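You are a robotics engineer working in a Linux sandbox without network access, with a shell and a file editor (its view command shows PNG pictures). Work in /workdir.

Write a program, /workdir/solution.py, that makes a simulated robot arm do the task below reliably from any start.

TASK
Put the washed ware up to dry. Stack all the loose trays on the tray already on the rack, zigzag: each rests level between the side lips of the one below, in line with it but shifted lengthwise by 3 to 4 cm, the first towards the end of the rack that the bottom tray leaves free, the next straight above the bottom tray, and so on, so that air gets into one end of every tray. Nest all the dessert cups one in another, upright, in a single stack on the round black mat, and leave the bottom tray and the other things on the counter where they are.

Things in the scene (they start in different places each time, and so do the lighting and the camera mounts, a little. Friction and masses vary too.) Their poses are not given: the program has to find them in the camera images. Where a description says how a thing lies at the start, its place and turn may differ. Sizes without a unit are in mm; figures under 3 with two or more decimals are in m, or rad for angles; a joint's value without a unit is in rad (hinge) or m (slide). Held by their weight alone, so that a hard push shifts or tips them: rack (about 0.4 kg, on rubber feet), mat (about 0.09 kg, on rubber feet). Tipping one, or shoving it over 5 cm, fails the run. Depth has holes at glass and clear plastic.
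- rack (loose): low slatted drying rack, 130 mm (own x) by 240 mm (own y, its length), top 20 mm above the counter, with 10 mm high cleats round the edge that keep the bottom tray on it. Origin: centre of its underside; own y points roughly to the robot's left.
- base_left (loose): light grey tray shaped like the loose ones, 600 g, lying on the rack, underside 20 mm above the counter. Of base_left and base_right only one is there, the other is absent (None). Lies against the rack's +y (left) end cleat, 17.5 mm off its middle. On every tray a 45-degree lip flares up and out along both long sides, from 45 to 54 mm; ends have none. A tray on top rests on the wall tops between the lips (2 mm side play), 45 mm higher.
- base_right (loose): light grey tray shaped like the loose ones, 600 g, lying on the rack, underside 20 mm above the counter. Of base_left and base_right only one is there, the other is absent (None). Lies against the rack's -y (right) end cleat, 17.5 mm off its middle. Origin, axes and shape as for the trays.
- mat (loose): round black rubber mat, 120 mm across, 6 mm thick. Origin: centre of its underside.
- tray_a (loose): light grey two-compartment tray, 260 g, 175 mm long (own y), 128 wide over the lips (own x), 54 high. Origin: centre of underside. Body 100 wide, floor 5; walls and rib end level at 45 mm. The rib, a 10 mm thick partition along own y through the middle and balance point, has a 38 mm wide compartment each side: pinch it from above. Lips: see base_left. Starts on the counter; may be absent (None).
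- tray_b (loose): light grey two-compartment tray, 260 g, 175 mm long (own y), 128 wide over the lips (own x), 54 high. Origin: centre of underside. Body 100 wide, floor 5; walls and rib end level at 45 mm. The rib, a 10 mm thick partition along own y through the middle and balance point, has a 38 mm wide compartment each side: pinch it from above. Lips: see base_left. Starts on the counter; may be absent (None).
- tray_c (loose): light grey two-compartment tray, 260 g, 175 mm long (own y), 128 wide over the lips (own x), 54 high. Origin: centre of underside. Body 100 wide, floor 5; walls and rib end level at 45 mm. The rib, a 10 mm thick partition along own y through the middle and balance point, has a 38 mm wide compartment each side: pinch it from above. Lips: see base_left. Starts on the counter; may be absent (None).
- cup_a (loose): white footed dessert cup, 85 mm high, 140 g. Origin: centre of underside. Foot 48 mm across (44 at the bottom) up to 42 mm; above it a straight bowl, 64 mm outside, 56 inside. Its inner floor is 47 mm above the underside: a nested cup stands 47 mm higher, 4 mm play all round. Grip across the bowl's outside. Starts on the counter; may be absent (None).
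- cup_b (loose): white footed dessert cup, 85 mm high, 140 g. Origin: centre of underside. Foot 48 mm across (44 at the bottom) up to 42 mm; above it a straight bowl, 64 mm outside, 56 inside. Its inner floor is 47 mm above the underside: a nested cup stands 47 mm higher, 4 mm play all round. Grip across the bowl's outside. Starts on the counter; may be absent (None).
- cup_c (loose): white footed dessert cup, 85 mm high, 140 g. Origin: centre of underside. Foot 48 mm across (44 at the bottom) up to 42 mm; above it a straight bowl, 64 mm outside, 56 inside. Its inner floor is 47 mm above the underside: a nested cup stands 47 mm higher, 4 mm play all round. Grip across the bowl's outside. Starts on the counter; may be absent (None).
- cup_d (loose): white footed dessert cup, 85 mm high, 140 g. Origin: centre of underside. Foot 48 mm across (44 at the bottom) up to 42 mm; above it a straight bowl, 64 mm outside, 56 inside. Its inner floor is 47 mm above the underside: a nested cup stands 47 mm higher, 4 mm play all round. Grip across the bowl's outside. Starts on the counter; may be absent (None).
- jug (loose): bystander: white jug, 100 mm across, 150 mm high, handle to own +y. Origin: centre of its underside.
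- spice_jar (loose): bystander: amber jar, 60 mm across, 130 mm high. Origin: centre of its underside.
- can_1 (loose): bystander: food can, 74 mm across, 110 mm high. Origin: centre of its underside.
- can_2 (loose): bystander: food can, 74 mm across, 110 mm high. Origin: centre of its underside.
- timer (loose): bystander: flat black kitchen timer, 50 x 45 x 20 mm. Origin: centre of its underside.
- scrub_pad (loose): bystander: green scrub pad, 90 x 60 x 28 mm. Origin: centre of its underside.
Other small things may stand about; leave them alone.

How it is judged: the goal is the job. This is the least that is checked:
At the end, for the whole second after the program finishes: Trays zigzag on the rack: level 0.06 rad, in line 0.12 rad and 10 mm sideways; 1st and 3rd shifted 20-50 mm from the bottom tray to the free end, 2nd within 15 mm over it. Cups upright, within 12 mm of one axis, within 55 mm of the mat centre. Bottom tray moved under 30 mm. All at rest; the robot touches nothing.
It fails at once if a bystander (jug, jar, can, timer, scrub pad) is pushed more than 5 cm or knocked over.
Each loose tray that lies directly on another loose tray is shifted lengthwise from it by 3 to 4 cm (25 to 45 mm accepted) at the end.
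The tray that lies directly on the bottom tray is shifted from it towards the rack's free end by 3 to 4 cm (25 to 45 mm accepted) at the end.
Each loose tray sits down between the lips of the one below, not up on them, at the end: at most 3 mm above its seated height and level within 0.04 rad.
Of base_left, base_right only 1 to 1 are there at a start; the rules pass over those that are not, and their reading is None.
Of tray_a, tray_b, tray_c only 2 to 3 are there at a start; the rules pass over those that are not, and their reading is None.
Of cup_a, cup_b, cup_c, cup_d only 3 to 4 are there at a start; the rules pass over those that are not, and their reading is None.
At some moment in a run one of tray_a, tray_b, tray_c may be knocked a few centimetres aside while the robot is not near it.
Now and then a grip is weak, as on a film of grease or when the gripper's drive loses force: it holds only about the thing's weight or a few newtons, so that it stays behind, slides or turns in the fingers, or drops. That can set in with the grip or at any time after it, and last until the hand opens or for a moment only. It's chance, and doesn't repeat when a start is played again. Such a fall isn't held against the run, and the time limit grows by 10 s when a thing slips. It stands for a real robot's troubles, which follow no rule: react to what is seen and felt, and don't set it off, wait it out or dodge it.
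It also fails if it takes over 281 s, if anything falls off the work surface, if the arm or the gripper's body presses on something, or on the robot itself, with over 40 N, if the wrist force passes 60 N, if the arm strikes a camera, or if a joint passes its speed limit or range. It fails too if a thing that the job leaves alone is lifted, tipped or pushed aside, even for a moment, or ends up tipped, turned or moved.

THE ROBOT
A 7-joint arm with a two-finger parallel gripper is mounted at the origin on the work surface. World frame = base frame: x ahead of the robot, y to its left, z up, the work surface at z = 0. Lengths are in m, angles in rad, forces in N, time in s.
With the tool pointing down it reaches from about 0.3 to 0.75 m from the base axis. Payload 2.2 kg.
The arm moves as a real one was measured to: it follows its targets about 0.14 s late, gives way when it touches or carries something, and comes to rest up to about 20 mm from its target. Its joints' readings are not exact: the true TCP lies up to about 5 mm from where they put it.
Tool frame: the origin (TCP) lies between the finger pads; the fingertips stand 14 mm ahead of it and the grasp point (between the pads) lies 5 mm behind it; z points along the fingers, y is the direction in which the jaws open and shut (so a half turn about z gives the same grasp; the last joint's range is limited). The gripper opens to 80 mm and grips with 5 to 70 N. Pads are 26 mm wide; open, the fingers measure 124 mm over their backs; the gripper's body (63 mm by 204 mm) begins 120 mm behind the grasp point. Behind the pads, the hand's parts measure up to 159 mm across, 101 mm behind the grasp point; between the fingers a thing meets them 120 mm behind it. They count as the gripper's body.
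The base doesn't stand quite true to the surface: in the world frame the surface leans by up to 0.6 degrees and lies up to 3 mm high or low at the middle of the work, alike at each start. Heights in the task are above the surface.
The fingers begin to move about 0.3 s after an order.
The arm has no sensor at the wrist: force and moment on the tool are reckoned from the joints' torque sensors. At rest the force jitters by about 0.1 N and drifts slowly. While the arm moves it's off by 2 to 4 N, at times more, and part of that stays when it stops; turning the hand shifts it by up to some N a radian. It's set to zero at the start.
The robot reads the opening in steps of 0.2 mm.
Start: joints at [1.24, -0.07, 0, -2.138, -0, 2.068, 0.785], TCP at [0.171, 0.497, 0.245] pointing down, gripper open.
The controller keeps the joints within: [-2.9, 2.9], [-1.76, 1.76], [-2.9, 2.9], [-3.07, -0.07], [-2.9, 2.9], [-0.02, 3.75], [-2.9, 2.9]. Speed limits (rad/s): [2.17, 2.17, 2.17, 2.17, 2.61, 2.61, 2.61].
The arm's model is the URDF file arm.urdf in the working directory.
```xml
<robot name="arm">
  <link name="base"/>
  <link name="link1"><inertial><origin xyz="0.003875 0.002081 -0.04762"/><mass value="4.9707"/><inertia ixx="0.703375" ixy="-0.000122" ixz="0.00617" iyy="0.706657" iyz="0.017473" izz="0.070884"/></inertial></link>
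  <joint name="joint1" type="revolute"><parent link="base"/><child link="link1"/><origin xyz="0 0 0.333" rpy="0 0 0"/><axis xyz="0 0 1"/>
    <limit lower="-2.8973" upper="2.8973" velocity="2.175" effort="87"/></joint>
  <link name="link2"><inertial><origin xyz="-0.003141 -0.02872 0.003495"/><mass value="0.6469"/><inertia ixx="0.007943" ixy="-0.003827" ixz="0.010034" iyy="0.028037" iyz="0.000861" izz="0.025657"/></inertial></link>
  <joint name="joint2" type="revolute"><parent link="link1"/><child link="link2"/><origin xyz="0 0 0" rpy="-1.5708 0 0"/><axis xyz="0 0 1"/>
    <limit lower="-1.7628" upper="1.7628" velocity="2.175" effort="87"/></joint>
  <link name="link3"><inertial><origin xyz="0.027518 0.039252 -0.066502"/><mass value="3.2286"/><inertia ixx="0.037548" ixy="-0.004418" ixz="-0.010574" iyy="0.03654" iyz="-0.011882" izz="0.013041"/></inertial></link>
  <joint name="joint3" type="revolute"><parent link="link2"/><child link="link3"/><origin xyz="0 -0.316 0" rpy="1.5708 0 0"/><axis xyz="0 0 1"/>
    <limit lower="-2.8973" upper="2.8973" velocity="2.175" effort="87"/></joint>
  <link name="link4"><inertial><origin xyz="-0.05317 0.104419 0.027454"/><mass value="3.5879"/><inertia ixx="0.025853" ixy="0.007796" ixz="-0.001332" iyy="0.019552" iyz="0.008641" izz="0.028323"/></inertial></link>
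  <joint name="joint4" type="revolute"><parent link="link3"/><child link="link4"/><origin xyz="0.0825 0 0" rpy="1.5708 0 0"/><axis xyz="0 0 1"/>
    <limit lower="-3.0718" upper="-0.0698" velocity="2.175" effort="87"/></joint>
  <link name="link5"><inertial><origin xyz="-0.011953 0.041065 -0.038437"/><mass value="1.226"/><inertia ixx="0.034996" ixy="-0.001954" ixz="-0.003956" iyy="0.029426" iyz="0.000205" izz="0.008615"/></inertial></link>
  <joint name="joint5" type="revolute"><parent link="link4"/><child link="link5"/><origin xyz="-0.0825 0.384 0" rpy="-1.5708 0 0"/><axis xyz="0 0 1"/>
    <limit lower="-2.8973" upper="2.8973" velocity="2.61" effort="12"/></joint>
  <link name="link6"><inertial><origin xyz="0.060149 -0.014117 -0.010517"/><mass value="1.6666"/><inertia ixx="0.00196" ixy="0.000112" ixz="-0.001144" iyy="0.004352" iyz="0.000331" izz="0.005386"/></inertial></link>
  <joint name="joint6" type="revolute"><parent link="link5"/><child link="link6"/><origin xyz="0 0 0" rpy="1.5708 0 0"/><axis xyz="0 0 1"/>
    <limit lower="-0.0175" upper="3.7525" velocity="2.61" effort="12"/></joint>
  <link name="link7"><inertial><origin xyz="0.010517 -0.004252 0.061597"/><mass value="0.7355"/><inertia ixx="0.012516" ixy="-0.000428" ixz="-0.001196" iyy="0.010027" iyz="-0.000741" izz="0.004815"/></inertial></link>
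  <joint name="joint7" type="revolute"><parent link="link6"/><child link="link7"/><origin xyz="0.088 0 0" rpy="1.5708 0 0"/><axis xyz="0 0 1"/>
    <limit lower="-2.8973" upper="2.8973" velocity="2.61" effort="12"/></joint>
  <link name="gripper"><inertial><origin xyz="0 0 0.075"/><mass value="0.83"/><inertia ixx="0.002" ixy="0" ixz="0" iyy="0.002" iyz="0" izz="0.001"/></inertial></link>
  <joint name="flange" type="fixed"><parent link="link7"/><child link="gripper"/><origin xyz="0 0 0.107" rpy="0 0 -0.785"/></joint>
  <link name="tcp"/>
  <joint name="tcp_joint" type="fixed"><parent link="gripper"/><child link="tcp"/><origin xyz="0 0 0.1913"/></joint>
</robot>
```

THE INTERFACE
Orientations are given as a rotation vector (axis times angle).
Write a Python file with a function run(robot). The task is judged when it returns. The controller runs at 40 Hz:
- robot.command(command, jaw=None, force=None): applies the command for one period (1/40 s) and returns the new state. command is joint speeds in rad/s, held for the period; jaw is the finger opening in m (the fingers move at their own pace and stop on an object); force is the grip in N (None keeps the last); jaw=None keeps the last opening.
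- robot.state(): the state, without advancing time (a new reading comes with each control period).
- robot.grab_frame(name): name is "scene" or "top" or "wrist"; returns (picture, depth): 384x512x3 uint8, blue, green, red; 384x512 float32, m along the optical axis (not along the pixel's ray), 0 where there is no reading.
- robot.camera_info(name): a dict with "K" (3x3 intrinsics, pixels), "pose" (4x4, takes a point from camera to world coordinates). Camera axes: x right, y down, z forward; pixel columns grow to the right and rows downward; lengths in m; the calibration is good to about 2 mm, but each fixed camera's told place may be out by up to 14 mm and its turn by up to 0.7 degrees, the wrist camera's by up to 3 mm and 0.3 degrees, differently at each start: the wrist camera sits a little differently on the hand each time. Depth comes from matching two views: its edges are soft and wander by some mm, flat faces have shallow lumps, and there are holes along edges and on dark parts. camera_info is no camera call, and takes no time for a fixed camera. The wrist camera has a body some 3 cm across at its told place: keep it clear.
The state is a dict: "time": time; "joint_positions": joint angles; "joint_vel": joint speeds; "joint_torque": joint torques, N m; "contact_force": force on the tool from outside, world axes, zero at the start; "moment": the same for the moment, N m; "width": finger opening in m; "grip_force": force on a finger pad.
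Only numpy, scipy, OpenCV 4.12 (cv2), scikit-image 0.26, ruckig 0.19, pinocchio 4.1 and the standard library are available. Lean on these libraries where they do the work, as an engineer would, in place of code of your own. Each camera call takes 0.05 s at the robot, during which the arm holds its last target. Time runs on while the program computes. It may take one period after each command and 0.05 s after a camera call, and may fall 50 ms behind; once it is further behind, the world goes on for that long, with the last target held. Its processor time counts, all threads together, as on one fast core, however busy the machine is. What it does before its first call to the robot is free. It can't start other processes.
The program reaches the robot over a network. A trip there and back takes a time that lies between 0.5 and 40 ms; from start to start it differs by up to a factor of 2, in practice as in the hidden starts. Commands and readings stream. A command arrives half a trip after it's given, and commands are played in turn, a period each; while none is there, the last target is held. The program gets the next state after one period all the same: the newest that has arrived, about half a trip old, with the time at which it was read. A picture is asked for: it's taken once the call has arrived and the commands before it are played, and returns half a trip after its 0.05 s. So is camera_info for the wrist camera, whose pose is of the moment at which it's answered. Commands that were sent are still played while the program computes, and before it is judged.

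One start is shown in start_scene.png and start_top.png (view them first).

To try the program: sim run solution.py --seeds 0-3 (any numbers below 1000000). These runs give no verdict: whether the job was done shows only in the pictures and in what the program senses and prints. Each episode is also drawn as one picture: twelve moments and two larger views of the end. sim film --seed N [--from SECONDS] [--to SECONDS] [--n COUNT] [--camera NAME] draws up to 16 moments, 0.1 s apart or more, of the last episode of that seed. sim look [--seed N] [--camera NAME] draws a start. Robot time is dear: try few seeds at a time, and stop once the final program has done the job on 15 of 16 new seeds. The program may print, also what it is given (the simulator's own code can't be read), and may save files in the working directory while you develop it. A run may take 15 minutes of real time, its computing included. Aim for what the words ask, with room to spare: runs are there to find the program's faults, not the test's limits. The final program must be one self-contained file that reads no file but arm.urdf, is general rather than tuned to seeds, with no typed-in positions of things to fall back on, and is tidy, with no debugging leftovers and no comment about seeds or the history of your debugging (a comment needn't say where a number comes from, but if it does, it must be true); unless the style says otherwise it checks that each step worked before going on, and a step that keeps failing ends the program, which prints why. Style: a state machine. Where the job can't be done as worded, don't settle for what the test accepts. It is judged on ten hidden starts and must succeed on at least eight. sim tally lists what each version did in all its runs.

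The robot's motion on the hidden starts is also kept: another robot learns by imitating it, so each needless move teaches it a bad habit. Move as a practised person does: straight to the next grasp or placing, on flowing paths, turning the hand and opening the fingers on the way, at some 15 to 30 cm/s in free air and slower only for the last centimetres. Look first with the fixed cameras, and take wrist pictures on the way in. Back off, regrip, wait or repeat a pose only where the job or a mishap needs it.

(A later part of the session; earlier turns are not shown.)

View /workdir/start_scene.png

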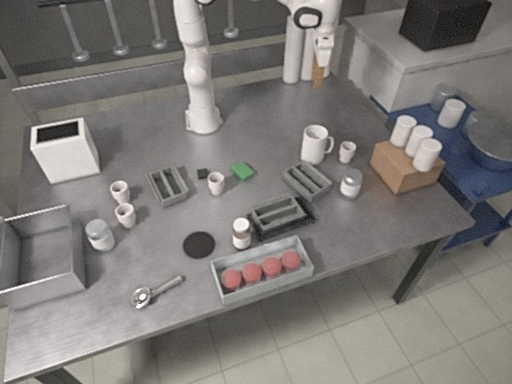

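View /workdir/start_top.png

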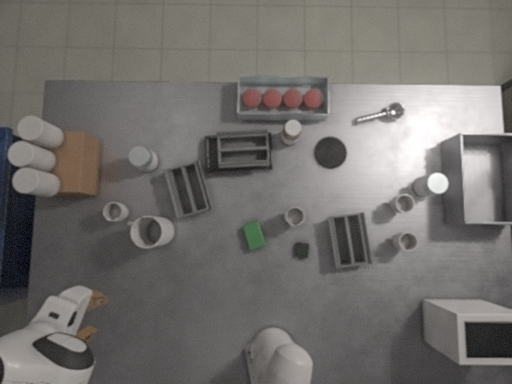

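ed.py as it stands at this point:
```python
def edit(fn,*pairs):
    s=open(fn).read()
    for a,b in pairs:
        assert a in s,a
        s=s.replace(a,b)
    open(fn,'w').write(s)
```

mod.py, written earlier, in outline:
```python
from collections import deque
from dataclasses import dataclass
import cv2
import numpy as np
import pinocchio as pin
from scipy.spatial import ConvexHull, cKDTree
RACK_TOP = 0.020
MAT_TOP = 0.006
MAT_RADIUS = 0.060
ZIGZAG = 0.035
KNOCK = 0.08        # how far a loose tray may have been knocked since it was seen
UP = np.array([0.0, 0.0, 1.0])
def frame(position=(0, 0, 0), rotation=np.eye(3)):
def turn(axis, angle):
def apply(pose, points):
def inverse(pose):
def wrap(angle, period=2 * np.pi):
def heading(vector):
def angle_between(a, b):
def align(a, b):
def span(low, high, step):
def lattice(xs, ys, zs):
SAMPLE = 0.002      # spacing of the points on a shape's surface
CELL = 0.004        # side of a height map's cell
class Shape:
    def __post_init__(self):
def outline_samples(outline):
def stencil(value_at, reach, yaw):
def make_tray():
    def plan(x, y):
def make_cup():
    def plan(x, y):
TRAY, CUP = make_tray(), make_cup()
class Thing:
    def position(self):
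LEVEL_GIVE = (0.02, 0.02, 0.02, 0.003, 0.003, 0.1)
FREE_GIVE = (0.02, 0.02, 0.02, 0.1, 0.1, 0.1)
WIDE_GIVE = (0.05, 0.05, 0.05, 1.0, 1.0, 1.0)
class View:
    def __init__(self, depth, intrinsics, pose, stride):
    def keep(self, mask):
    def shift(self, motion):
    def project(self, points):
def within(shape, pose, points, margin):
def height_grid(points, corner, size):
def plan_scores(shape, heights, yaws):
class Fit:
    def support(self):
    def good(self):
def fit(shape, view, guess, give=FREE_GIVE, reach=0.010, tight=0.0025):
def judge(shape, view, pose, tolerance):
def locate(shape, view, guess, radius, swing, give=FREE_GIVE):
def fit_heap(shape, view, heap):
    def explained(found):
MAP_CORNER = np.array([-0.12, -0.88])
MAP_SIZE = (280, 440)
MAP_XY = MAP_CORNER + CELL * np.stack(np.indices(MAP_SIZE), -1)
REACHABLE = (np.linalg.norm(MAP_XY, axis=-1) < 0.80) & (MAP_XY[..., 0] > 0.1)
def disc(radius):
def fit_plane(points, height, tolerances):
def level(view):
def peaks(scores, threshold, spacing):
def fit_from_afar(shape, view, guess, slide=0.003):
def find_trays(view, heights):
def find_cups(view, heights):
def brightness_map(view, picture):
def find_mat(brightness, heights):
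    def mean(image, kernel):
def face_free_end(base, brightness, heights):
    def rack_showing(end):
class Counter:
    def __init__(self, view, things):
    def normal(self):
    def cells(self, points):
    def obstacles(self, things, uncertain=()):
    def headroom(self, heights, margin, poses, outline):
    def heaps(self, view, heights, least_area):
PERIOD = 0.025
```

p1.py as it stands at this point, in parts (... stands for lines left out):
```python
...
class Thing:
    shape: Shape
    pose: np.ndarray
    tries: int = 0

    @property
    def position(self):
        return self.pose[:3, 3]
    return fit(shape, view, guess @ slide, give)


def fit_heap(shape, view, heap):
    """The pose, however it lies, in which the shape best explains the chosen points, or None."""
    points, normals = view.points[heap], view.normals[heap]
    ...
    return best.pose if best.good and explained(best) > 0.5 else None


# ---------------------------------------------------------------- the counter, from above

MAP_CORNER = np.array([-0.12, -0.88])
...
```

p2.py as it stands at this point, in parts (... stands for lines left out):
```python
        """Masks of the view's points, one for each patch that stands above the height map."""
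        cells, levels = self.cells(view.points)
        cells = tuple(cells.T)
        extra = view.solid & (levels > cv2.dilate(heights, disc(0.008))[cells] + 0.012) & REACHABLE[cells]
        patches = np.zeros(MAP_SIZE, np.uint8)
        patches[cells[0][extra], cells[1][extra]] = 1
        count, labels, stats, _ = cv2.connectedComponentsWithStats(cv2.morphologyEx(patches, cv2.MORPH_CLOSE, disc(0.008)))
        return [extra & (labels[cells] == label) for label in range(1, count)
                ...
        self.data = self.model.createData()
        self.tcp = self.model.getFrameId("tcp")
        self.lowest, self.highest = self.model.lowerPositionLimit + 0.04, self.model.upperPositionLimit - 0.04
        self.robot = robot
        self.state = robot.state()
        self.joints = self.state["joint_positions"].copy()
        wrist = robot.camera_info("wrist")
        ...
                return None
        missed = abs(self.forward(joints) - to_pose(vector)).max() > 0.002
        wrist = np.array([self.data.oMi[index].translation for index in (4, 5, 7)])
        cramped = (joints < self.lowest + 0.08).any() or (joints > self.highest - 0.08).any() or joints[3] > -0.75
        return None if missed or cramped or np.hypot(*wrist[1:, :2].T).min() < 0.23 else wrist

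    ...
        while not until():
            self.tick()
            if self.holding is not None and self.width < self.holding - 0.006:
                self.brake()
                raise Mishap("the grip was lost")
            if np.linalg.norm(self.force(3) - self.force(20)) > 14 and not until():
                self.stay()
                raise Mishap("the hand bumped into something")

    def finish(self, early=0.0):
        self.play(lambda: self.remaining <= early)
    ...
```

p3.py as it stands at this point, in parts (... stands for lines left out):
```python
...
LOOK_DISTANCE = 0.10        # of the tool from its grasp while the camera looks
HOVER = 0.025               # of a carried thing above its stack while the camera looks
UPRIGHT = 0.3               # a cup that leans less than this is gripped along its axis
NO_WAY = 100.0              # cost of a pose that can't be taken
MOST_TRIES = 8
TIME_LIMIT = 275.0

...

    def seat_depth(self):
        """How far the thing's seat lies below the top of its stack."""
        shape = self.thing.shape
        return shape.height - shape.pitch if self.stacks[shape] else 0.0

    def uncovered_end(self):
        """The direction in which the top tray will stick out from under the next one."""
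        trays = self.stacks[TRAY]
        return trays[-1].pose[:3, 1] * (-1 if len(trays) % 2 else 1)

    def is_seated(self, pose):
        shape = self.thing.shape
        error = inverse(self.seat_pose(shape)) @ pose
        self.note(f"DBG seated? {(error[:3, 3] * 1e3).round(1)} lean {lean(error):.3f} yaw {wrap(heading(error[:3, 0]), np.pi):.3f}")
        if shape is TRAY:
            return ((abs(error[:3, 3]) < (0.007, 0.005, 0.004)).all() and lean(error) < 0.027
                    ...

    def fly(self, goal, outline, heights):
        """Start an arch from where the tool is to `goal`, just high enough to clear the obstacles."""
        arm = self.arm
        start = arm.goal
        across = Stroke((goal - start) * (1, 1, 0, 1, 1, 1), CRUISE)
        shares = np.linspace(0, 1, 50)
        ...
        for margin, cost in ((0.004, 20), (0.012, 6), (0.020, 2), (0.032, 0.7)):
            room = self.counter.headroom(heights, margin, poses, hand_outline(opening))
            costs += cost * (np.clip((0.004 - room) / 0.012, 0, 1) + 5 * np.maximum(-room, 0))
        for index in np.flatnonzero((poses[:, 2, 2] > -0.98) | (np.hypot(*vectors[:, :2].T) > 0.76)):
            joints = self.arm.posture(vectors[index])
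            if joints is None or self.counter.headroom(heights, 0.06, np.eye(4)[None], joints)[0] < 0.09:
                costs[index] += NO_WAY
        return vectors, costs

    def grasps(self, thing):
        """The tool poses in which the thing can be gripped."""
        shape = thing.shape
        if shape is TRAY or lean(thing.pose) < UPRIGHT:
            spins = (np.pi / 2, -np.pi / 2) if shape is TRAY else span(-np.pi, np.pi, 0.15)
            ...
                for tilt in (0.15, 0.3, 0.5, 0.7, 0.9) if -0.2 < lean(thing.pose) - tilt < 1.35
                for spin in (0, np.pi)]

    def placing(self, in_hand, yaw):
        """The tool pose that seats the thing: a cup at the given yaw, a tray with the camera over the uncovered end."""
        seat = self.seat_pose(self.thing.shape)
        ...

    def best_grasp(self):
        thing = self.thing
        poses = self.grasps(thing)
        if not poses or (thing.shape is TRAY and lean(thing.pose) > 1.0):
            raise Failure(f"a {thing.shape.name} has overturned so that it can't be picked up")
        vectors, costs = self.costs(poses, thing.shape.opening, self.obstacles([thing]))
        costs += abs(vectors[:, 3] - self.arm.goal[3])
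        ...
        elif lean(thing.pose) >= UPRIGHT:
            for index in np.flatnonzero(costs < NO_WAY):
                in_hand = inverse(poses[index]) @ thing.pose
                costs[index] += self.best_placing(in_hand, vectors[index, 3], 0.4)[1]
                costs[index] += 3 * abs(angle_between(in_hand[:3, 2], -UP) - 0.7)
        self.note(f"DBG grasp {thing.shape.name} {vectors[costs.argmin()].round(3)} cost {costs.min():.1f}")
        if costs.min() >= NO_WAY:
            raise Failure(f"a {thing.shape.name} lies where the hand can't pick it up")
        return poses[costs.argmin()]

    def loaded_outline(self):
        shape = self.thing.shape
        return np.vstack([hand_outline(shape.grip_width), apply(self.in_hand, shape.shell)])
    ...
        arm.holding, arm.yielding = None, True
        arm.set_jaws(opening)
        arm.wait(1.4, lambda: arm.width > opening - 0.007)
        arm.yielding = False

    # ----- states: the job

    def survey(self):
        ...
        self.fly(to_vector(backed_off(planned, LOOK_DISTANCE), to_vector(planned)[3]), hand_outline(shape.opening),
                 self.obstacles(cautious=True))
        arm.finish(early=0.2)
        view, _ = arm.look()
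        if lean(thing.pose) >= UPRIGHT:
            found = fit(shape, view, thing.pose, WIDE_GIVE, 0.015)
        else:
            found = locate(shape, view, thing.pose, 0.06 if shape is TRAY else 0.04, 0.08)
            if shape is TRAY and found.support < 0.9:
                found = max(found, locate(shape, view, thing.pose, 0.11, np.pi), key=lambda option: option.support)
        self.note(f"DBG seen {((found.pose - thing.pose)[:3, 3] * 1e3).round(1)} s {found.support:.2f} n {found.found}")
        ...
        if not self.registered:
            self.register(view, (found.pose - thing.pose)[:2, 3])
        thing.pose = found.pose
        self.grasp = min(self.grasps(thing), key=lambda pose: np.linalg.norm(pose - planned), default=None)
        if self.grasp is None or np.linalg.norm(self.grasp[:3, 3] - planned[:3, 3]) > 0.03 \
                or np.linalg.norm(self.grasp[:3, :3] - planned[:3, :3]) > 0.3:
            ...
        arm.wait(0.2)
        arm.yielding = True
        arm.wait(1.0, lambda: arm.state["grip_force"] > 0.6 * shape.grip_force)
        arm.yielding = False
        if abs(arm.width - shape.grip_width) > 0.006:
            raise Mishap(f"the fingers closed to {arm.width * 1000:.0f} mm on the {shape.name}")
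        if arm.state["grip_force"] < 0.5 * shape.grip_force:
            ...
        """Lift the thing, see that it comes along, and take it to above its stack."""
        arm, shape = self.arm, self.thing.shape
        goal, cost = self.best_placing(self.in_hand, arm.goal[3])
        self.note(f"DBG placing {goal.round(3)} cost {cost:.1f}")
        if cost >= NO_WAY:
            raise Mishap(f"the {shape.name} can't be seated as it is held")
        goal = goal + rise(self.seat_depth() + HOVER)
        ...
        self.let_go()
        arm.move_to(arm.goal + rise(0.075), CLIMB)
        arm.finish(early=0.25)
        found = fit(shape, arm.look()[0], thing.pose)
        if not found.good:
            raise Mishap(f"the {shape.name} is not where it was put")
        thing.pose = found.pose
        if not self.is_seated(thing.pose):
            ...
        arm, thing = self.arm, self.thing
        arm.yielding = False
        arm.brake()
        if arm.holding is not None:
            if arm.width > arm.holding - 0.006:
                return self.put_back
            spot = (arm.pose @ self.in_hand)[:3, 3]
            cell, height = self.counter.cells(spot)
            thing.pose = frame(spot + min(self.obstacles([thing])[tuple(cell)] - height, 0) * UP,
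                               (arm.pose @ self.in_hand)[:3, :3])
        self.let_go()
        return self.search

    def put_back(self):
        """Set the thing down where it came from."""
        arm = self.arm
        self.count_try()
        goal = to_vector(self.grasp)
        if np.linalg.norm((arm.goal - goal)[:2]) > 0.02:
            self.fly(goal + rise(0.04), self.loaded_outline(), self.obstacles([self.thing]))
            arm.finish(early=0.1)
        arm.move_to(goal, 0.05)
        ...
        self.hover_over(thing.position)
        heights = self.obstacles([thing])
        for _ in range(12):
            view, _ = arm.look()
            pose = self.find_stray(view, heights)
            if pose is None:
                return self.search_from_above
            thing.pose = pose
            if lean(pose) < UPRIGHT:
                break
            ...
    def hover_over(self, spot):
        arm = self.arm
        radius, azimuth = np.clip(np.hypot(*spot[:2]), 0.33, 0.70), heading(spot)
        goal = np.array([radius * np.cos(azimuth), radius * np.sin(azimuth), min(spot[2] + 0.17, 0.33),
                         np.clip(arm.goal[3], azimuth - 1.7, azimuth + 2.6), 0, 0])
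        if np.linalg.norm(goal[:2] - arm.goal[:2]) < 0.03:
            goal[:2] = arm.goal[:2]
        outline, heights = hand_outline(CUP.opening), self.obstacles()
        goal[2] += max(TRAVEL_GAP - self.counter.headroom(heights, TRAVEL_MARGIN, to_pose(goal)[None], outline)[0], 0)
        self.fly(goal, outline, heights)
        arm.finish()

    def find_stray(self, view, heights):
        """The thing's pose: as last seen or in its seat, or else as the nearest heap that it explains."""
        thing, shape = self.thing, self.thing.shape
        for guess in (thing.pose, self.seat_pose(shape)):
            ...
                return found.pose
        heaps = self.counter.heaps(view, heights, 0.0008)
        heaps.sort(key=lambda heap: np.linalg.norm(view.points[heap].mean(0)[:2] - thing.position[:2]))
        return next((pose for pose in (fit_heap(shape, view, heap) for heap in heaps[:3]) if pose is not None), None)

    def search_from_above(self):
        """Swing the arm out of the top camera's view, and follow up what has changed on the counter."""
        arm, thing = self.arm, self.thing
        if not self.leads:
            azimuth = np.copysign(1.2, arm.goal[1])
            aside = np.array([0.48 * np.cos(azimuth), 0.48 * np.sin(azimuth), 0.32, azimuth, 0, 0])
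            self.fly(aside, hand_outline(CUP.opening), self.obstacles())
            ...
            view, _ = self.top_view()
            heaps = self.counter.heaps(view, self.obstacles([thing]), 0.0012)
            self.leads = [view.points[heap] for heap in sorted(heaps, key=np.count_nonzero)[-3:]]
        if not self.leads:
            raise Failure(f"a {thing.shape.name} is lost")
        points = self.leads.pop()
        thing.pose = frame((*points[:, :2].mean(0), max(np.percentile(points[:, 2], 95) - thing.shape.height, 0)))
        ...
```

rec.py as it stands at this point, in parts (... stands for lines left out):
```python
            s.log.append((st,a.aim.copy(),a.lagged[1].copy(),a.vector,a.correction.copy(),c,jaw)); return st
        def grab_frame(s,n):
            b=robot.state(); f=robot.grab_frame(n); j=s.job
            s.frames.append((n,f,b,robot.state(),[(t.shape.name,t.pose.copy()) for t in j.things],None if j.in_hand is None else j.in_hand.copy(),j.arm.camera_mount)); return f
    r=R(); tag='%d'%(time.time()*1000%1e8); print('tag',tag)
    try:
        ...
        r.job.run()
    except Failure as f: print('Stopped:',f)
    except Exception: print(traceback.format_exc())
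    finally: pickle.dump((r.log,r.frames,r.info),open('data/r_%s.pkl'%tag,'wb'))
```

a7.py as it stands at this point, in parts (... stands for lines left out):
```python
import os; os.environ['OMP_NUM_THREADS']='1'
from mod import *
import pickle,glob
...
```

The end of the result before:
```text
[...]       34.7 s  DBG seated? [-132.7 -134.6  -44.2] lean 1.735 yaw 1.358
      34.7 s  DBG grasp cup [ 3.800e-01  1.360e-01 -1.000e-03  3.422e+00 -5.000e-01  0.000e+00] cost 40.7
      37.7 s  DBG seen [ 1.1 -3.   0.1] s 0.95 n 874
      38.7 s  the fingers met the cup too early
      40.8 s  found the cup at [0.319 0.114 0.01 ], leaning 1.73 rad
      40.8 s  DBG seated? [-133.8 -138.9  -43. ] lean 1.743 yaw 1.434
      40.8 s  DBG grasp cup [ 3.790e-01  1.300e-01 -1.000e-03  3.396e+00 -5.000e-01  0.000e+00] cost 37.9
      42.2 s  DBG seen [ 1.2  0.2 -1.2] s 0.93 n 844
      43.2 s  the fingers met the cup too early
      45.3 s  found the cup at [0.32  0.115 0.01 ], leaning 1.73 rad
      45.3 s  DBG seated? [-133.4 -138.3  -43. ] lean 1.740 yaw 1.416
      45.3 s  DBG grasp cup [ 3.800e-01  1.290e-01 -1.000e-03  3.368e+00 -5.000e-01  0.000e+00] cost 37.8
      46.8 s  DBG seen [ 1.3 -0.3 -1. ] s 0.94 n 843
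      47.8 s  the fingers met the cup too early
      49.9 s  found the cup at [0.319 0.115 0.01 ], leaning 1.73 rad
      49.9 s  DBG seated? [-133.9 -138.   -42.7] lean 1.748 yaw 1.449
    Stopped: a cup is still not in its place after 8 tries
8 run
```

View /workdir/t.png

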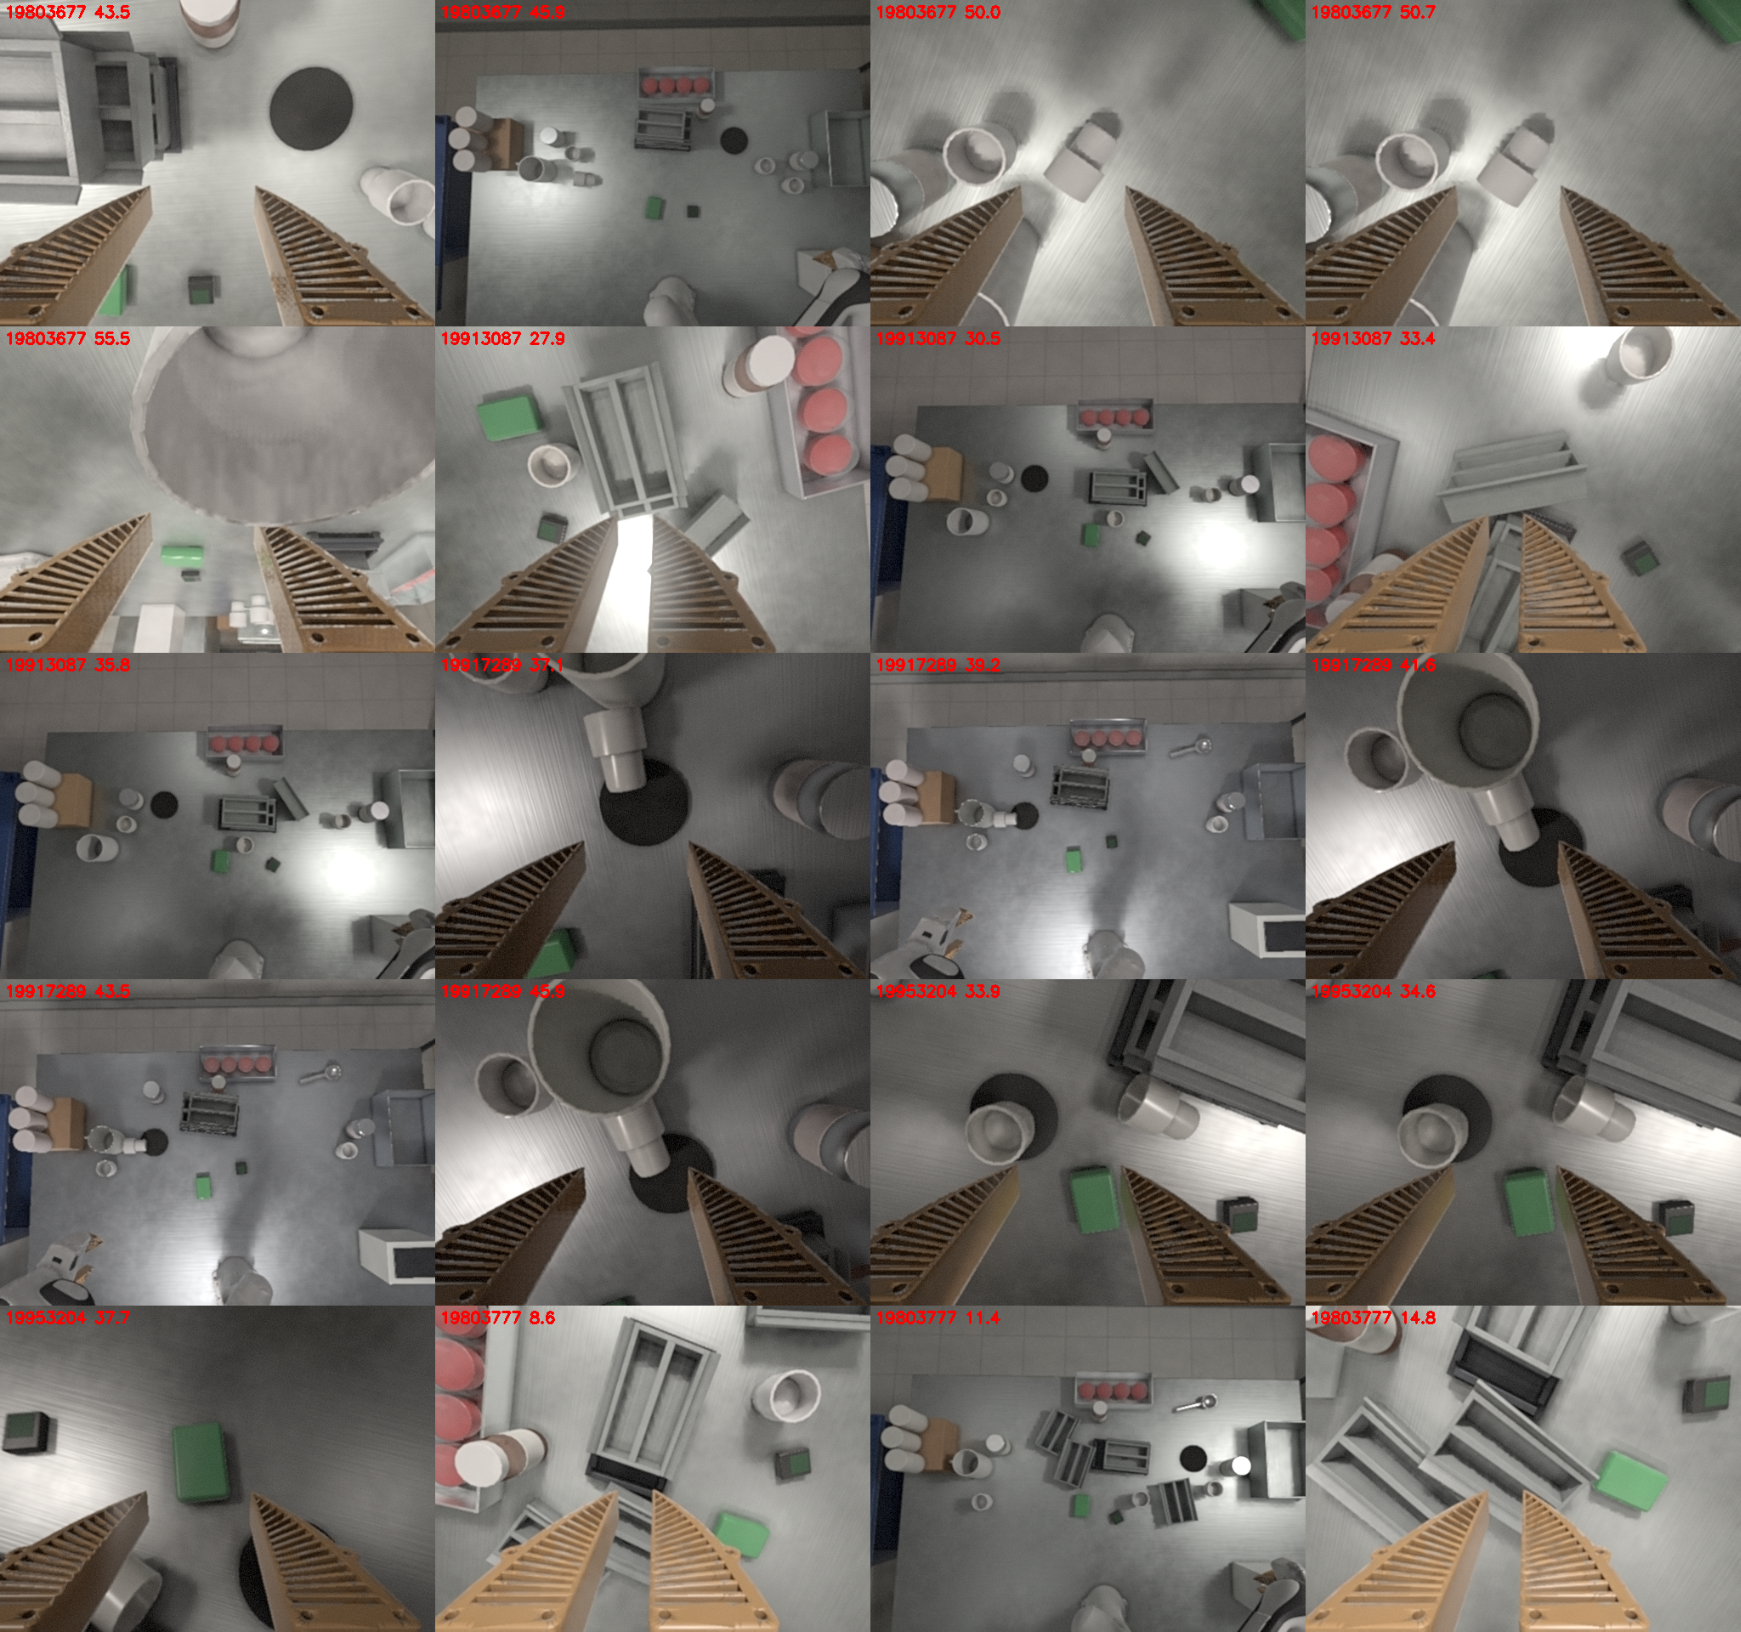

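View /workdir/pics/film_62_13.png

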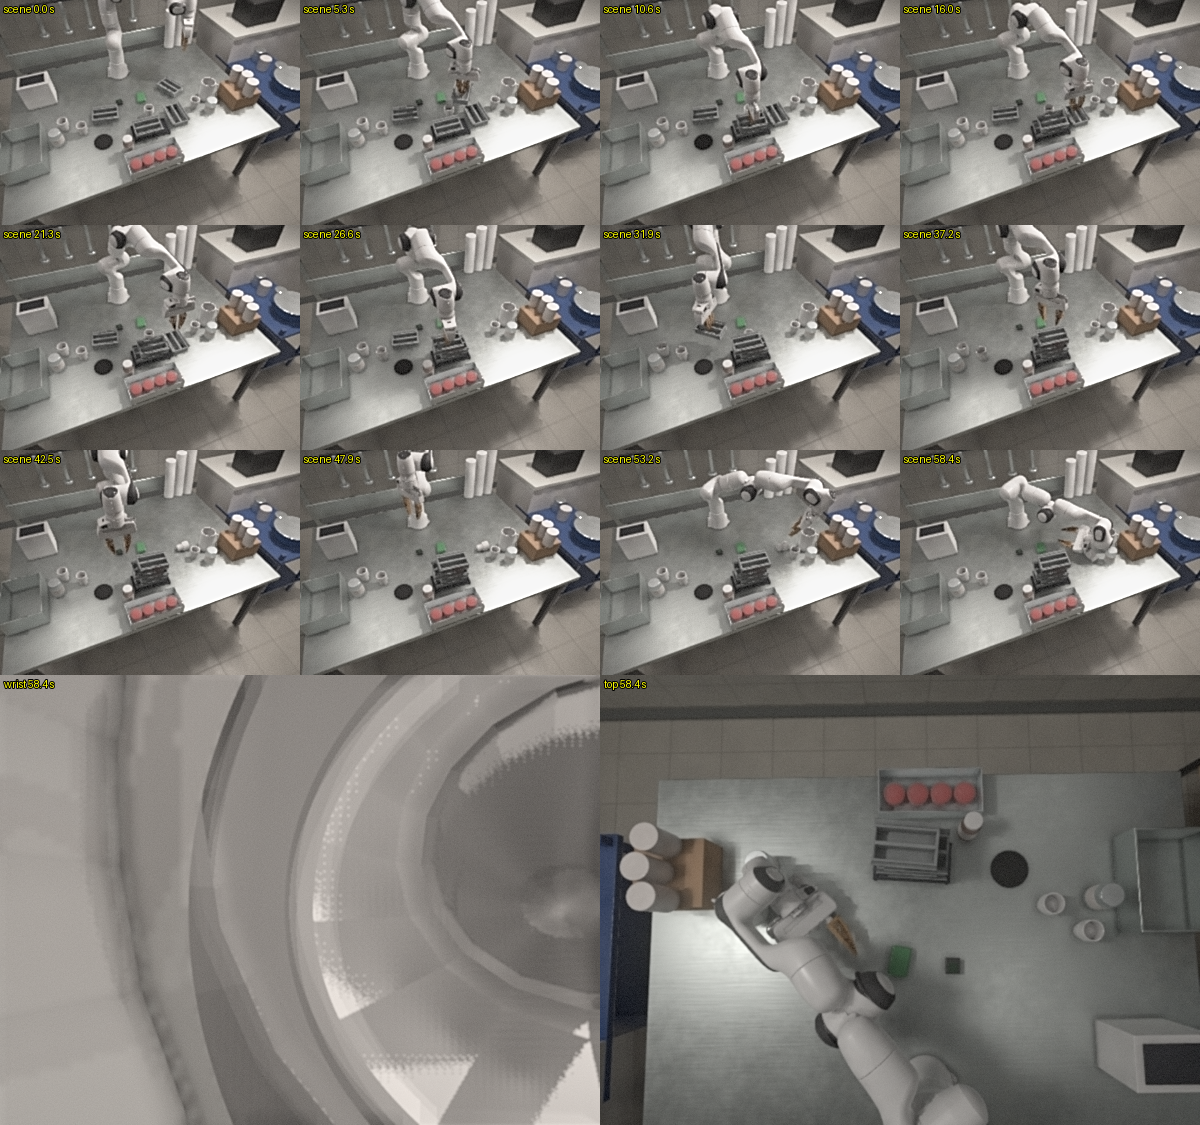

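```bash
cd /workdir; python3 - <<'E'
from ed import edit
def between(fn,a,b,new):
    s=open(fn).read(); i=s.index(a); j=s.index(b,i); open(fn,'w').write(s[:i]+new+s[j:])
between('p1.py',"def fit_heap(","# ---------------------------------------------------------------- the counter",'''def rough_poses(shape, view, heap):
    """Poses from which to fit a thing that lies anyhow among the chosen points."""
    points, normals = view.points[heap], view.normals[heap]
    if shape is CUP:
        middle, top = np.median(points[:, :2], 0), np.percentile(points[:, 2], 95)
        return [frame((*middle, top - CUP.height)), frame((*middle, top), turn("x", np.pi))] + [
            frame((*middle, top - 0.032), turn("z", yaw) @ turn("y", tilt)) @ frame(-0.047 * UP)
            for yaw in span(0, 2 * np.pi, 0.6) for tilt in (0.8, 1.45)]
    upward = normals[normals[:, 2] > 0.5][::3]
    if len(upward) < 20:
        return []
    commonest = upward[(upward[::5] @ upward.T > 0.98).sum(1).argmax() * 5]
    rotation = align(UP, upward[upward @ commonest > 0.96].mean(0))
    local = points @ rotation
    origin = rotation @ (*local[:, :2].mean(0), np.percentile(local[:, 2], 98) - TRAY.height)
    return [locate(TRAY, view, frame(origin, rotation), 0.07, np.pi).pose]


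def fit_heap(shape, view, heap):
    """The pose in which the shape best explains the chosen points, and how well it does (at most 1)."""
    def explained(pose):
        distance, _ = shape.tree.query(apply(inverse(pose), view.points[heap][::3]), distance_upper_bound=0.003)
        sunk = apply(pose, shape.hull)[:, 2].min() < -0.012
        return 0.0 if sunk else np.sqrt(np.isfinite(distance).mean()) * judge(shape, view, pose, 0.003).support

    rough = [fit(shape, view, start, WIDE_GIVE, 0.016, 0.004).pose for start in rough_poses(shape, view, heap)]
    fine = [fit(shape, view, pose, WIDE_GIVE).pose for pose in sorted(rough, key=explained)[-4:]]
    return max(((pose, explained(pose)) for pose in fine), key=lambda option: option[1], default=(None, 0.0))


''')
edit('p2.py',("""        self.robot = robot
        self.state""","""        self.highest[3] = -0.6                  # short of the straight elbow
        self.robot = robot
        self.state"""),
("or (joints > self.highest - 0.08).any() or joints[3] > -0.75","or (joints > self.highest - 0.08).any() or joints[3] > -0.9"),
("""                self.brake()
                raise Mishap("the grip was lost")
""","""                raise Mishap("the grip was lost")
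            if np.linalg.norm(self.error[:3]) > 0.04:
                self.stay()
                raise Mishap("the arm can't follow its path")
"""),
("cv2.dilate(heights, disc(0.008))[cells] + 0.012","cv2.dilate(heights, disc(0.012))[cells] + 0.012"),
("""        extra = view.solid &""","""        extra = view.solid &"""),
("""        patches = np.zeros(MAP_SIZE, np.uint8)
""","""        extra &= cv2.dilate(self.heights, disc(0.012))[cells] < 0.09    # the map understates tall, thin things
        patches = np.zeros(MAP_SIZE, np.uint8)
"""))
between('p3.py',"        for index in np.flatnonzero((poses[:, 2, 2]","        return vectors, costs",'''        for index in np.flatnonzero((poses[:, 2, 2] > -0.98) | (np.hypot(*vectors[:, :2].T) > 0.76)):
            vector = vectors[index]
            joints = self.arm.posture(vector)
            way_in = (to_vector(backed_off(poses[index], LOOK_DISTANCE), vector[3]),
                      vector + rise(max(0.07, 0.24 - vector[2])))
            if joints is None or self.counter.headroom(heights, 0.06, np.eye(4)[None], joints)[0] < 0.09 \\
                    or any(self.arm.posture(stop) is None for stop in way_in):
                costs[index] += NO_WAY
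''')
between('p3.py',"    def grasps(","    def placing(",'''    def grasps(self, shape, pose):
        """The tool poses in which a thing can be gripped."""
        if shape is TRAY or lean(pose) < UPRIGHT:
            spins = (np.pi / 2, -np.pi / 2) if shape is TRAY else span(-np.pi, np.pi, 0.15)
            return [pose @ frame(shape.grip_height * UP, turn("z", spin) @ POINTING_DOWN) for spin in spins]
        # The hand leans part of the way with a toppled cup, and then the other way to turn it up.
        inverted = lean(pose) > np.pi - UPRIGHT
        bowl = apply(pose, (0.053 if inverted else 0.064) * UP) + 0.002 * UP
        sides = span(-np.pi, np.pi, 0.5) if inverted else [heading(pose[:3, 2])]
        return [frame(bowl, turn("z", side) @ turn("y", tilt) @ turn("z", spin) @ POINTING_DOWN) @ frame(0.003 * UP)
                for side in sides for spin in (0, np.pi) for tilt in (-0.3, 0, 0.25, 0.5, 0.7, 0.85)
                if -0.2 < lean(pose) - tilt < 2.5]

''')
edit('p3.py',("self.grasps(thing), key","self.grasps(shape, thing.pose), key"),("poses = self.grasps(thing)\n","poses = self.grasps(thing.shape, thing.pose)\n"),
("""        shape = self.thing.shape
        yaws = yaw""","""        shape = self.thing.shape
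        if angle_between(in_hand[:3, 2], -UP) > 1.38:
            return None, NO_WAY
        yaws = yaw"""),
("""                costs[index] += self.best_placing(in_hand, vectors[index, 3], 0.4)[1]
                costs[index] += 3 * abs(angle_between(in_hand[:3, 2], -UP) - 0.7)
""","""                costs[index] += min(self.best_placing(in_hand, vectors[index, 3], 0.4)[1], REGRIP)
"""),
("if not poses or (thing.shape is TRAY and lean(thing.pose) > 1.0):","if thing.shape is TRAY and lean(thing.pose) > 1.0:"),
('f"a {thing.shape.name} has overturned so that it can\'t be picked up"','"a tray has overturned so that it can\'t be picked up"'),
("NO_WAY = 100.0 ","REGRIP = 10.0               # cost of laying a toppled cup down elsewhere to grip it anew\nNO_WAY = 100.0 "),
("    def loaded_outline(self):",'''    def resting_place(self):
        """A pose in which to lay the held cup in the open, so that it is easy to stand up from there."""
        heights = self.obstacles([self.thing])
        room = cv2.distanceTransform((heights == 0).astype(np.uint8), cv2.DIST_L2, 3) * CELL
        room *= (abs(np.linalg.norm(MAP_XY, axis=-1) - 0.49) < 0.09) & (MAP_XY[..., 0] > 0.3)
        hand_on_top = frame(rotation=turn("z", -heading(inverse(self.in_hand)[:3, 2])))
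        places = [self.counter.to_world @ frame((*MAP_XY[cell], 0.032), turn("z", yaw) @ turn("y", np.pi / 2))
                  @ frame(-0.055 * UP) @ hand_on_top
                  for cell in list(peaks(room, 0.06, 0.08))[:4] for yaw in span(-np.pi, np.pi, 0.8)]
        if not places:
            raise Failure("there is no room to turn a toppled cup")
        vectors, costs = self.costs([place @ inverse(self.in_hand) for place in places], CUP.opening, heights)
        costs += 0.3 * abs(vectors[:, 3] - self.arm.goal[3])
        for index in np.flatnonzero(costs < NO_WAY):
            halfway = [pose for pose in self.grasps(CUP, places[index]) if abs(lean(pose) - (np.pi - 0.7)) < 0.1]
            costs[index] += min(self.costs(halfway, CUP.opening, heights)[1].min(), REGRIP)
        if costs.min() >= NO_WAY:
            raise Failure("the arm can't turn a toppled cup")
        return places[costs.argmin()]

    def loaded_outline(self):'''),
('''        self.note(f"DBG placing {goal.round(3)} cost {cost:.1f}")
''','''        self.note(f"DBG placing {goal} cost {cost:.1f}")
        if shape is CUP and lean(self.thing.pose) >= UPRIGHT and cost > REGRIP:
            self.note("laying the cup down to grip it anew")
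            self.thing.pose = self.resting_place()
            self.grasp = self.thing.pose @ inverse(self.in_hand)
            return self.put_back
'''),
("""        if np.linalg.norm((arm.goal - goal)[:2]) > 0.02:
""","""        if np.linalg.norm((arm.goal - goal)[:2]) > 0.02 or abs(arm.goal - goal)[3:].max() > 0.2:
"""),
('"""Set the thing down where it came from."""','"""Set the thing down where it came from, or at its resting place."""'),
("""        found = fit(shape, arm.look()[0], thing.pose)
        if not found.good:
            raise Mishap(f"the {shape.name} is not where it was put")""","""        view, _ = arm.look()
        if shape is CUP:
            view.keep(view.points[:, 2] > thing.position[2] + self.seat_depth() + 0.002)
        found = fit(shape, view, thing.pose)
        if not found.good:
            raise Mishap(f"the {shape.name} is not where it was put")"""),
("""        arm.yielding = False
        arm.brake()
""","""        last_held = arm.pose
        arm.yielding = False
        holding, arm.holding = arm.holding, None
        arm.brake()
"""),
("""        if arm.holding is not None:
            if arm.width > arm.holding - 0.006:
                return self.put_back
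            spot = (arm.pose @ self.in_hand)[:3, 3]
            cell, height = self.counter.cells(spot)
            thing.pose = frame(spot + min(self.obstacles([thing])[tuple(cell)] - height, 0) * UP,
                               (arm.pose @ self.in_hand)[:3, :3])
""","""        if holding is not None:
            if arm.width > holding - 0.006:
                arm.holding = holding
                return self.put_back
            thing.pose = last_held @ self.in_hand
            cell, height = self.counter.cells(thing.position)
            thing.pose[2, 3] += min(self.obstacles([thing])[tuple(cell)] - height, 0)
"""),
("        arm = self.arm\n        radius, azimuth","        \"\"\"Go high above the spot, and open the fingers out of the camera's way.\"\"\"\n        arm = self.arm\n        radius, azimuth"),
("""        self.fly(goal, outline, heights)
        arm.finish()
""","""        self.fly(goal, outline, heights)
        arm.play(lambda: arm.vector[2] > spot[2] + 0.08 or arm.remaining <= 0)
        arm.set_jaws(CUP.opening)
        arm.finish()
"""),
("min(spot[2] + 0.17, 0.33)","min(spot[2] + 0.2, 0.33)"),
("""        return next((pose for pose in (fit_heap(shape, view, heap) for heap in heaps[:3]) if pose is not None), None)
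""","""        pose, quality = max((fit_heap(shape, view, heap) for heap in heaps[:3]),
                            key=lambda option: option[1], default=(None, 0.0))
        self.note(f"DBG stray quality {quality:.2f}")
        return pose if quality > 0.6 else None
"""),
("as the nearest heap that it explains","as the nearby heap that it explains best"),
("""        if not self.leads:
            azimuth""","""        if not self.leads and thing.surveys < 2:
            thing.surveys += 1
            azimuth"""),
('f"a {thing.shape.name} is lost"','f"a {thing.shape.name} is lost, or lies so that it is not recognised"'),
("MOST_TRIES = 8","MOST_TRIES = 10"),
)
edit('p1.py',("    tries: int = 0\n","    tries: int = 0\n    surveys: int = 0        # searches for it with the top camera\n"))
edit('rec.py',("s.frames.append((n,f,","s.frames.append((n,(cv2.imencode('.jpg',f[0])[1],cv2.imencode('.png',(f[1]*1e4).clip(0,65535).astype('u2'))[1]) if 0 else (f[0][::2,::2].copy(),(f[1]*2e4).clip(0,65535).astype('u2')),"),("j.arm.camera_mount))","j.arm.camera_mount,j.counter and j.counter.to_world))"))
E
cat p1.py p2.py p3.py > mod.py; cat > a9.py <<'E'
import os; os.environ['OMP_NUM_THREADS']='1'
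from mod import *
import pickle,sys,time
for a in sys.argv[1:]:
    tag,name,*ts=a.split(':'); log,fr,info=pickle.load(open('data/r_%s.pkl'%tag,'rb'))
    class R:
        i=-1; st=fr[0][2]; cur=None
        def state(s): return s.st
        def camera_info(s,n): return info[n]
        def grab_frame(s,n):
            s.i+=1; f=s.cur or fr[s.i%3]; s.st=f[3]; p,d=f[1]
            return (cv2.resize(p,(512,384)),d.astype('f4')/2e4) if d.dtype=='u2' else (p,d)
    r=R(); j=Job(r); j.survey(); b0=j.stacks[TRAY][0].pose
    for t in ts:
        f=min((f for f in fr if f[0]=='wrist'),key=lambda f:abs(f[2]['time']-float(t))); r.cur=f; j.arm.state=f[2]; v,_=j.arm.look()
        th=[Thing(TRAY if n=='tray' else CUP,p) for n,p in f[4]]
        base=min((x for x in th if x.shape is TRAY),key=lambda x:np.linalg.norm(x.position-b0[:3,3]))
        tw=frame(rotation=align(UP,(-.011,0,1))); tw[:3,3]=base.position-apply(tw,b0[:3,3]); j.counter.to_world=tw
        j.loose=th; j.stacks={TRAY:[],CUP:[]}; j.thing=min((x for x in th if x.shape.name==name),key=lambda x:np.linalg.norm(x.position[:2]-j.arm.pose[:2,3]))
        H=j.obstacles([j.thing])
        for h in j.counter.heaps(v,H,.0008):
            t0=time.time(); p,q=fit_heap(j.thing.shape,v,h); print(tag,t,h.sum(),v.points[h].mean(0).round(3),'q %.2f'%q,None if p is None else (p[:3,3].round(3),round(lean(p),2)),'%.2fs'%(time.time()-t0))
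E
python3 a9.py 19917289:cup:37.1:41.6 19953204:cup:33.9 19803677:cup:43.5:50 19913087:tray:8:14.4:33.4 19803777:tray:8.6:14.8:29.5 19803715:cup:56.5 19343739:cup:32:34.4
```

```text
   0.0 s  found 3 loose trays and 3 cups
19917289 37.1 487 [0.537 0.4   0.058] q 0.97 (array([0.536, 0.36 , 0.033]), np.float64(1.52)) 0.38s
19917289 41.6 373 [0.537 0.4   0.059] q 0.97 (array([0.536, 0.36 , 0.033]), np.float64(1.51)) 0.34s
   0.0 s  found 2 loose trays and 3 cups
19953204 33.9 73 [0.384 0.154 0.026] q 0.00 (array([ 0.365,  0.178, -0.024]), np.float64(1.03)) 0.52s
19953204 33.9 394 [0.508 0.084 0.053] q 0.95 (array([0.501, 0.035, 0.023]), np.float64(1.34)) 0.33s
   0.0 s  found 3 loose trays and 4 cups
19803677 50 474 [0.478 0.357 0.056] q 0.97 (array([0.47 , 0.319, 0.023]), np.float64(1.34)) 0.34s
   0.0 s  found 2 loose trays and 3 cups
19913087 8 497 [0.577 0.048 0.092] q 0.10 (array([0.596, 0.001, 0.047]), np.float64(0.99)) 0.28s
19913087 14.4 1684 [0.575 0.154 0.044] q 0.94 (array([0.575, 0.173, 0.013]), np.float64(0.11)) 0.28s
19913087 33.4 1200 [ 0.627 -0.209  0.084] q 0.12 (array([ 0.651, -0.248,  0.072]), np.float64(0.31)) 0.27s
   0.0 s  found 3 loose trays and 3 cups
19803777 8.6 126 [0.561 0.172 0.041] q 0.00 (array([ 0.639,  0.113, -0.006]), np.float64(0.26)) 0.26s
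19803777 8.6 119 [0.574 0.115 0.048] q 0.00 None 0.00s
19803777 8.6 82 [0.586 0.064 0.068] q 0.00 None 0.00s
19803777 14.8 1498 [0.56  0.116 0.05 ] q 0.93 (array([0.562, 0.121, 0.021]), np.float64(0.19)) 0.27s
   0.0 s  found 3 loose trays and 3 cups
19803715 56.5 250 [ 0.321 -0.2    0.058] q 0.95 (array([ 0.303, -0.197,  0.084]), np.float64(3.12)) 0.28s
   0.0 s  found 2 loose trays and 4 cups
19343739 32 305 [0.511 0.053 0.052] q 0.97 (array([0.51 , 0.019, 0.023]), np.float64(1.35)) 0.55s
19343739 34.4 361 [0.51  0.058 0.055] q 0.95 (array([0.511, 0.02 , 0.023]), np.float64(1.35)) 0.59s
```

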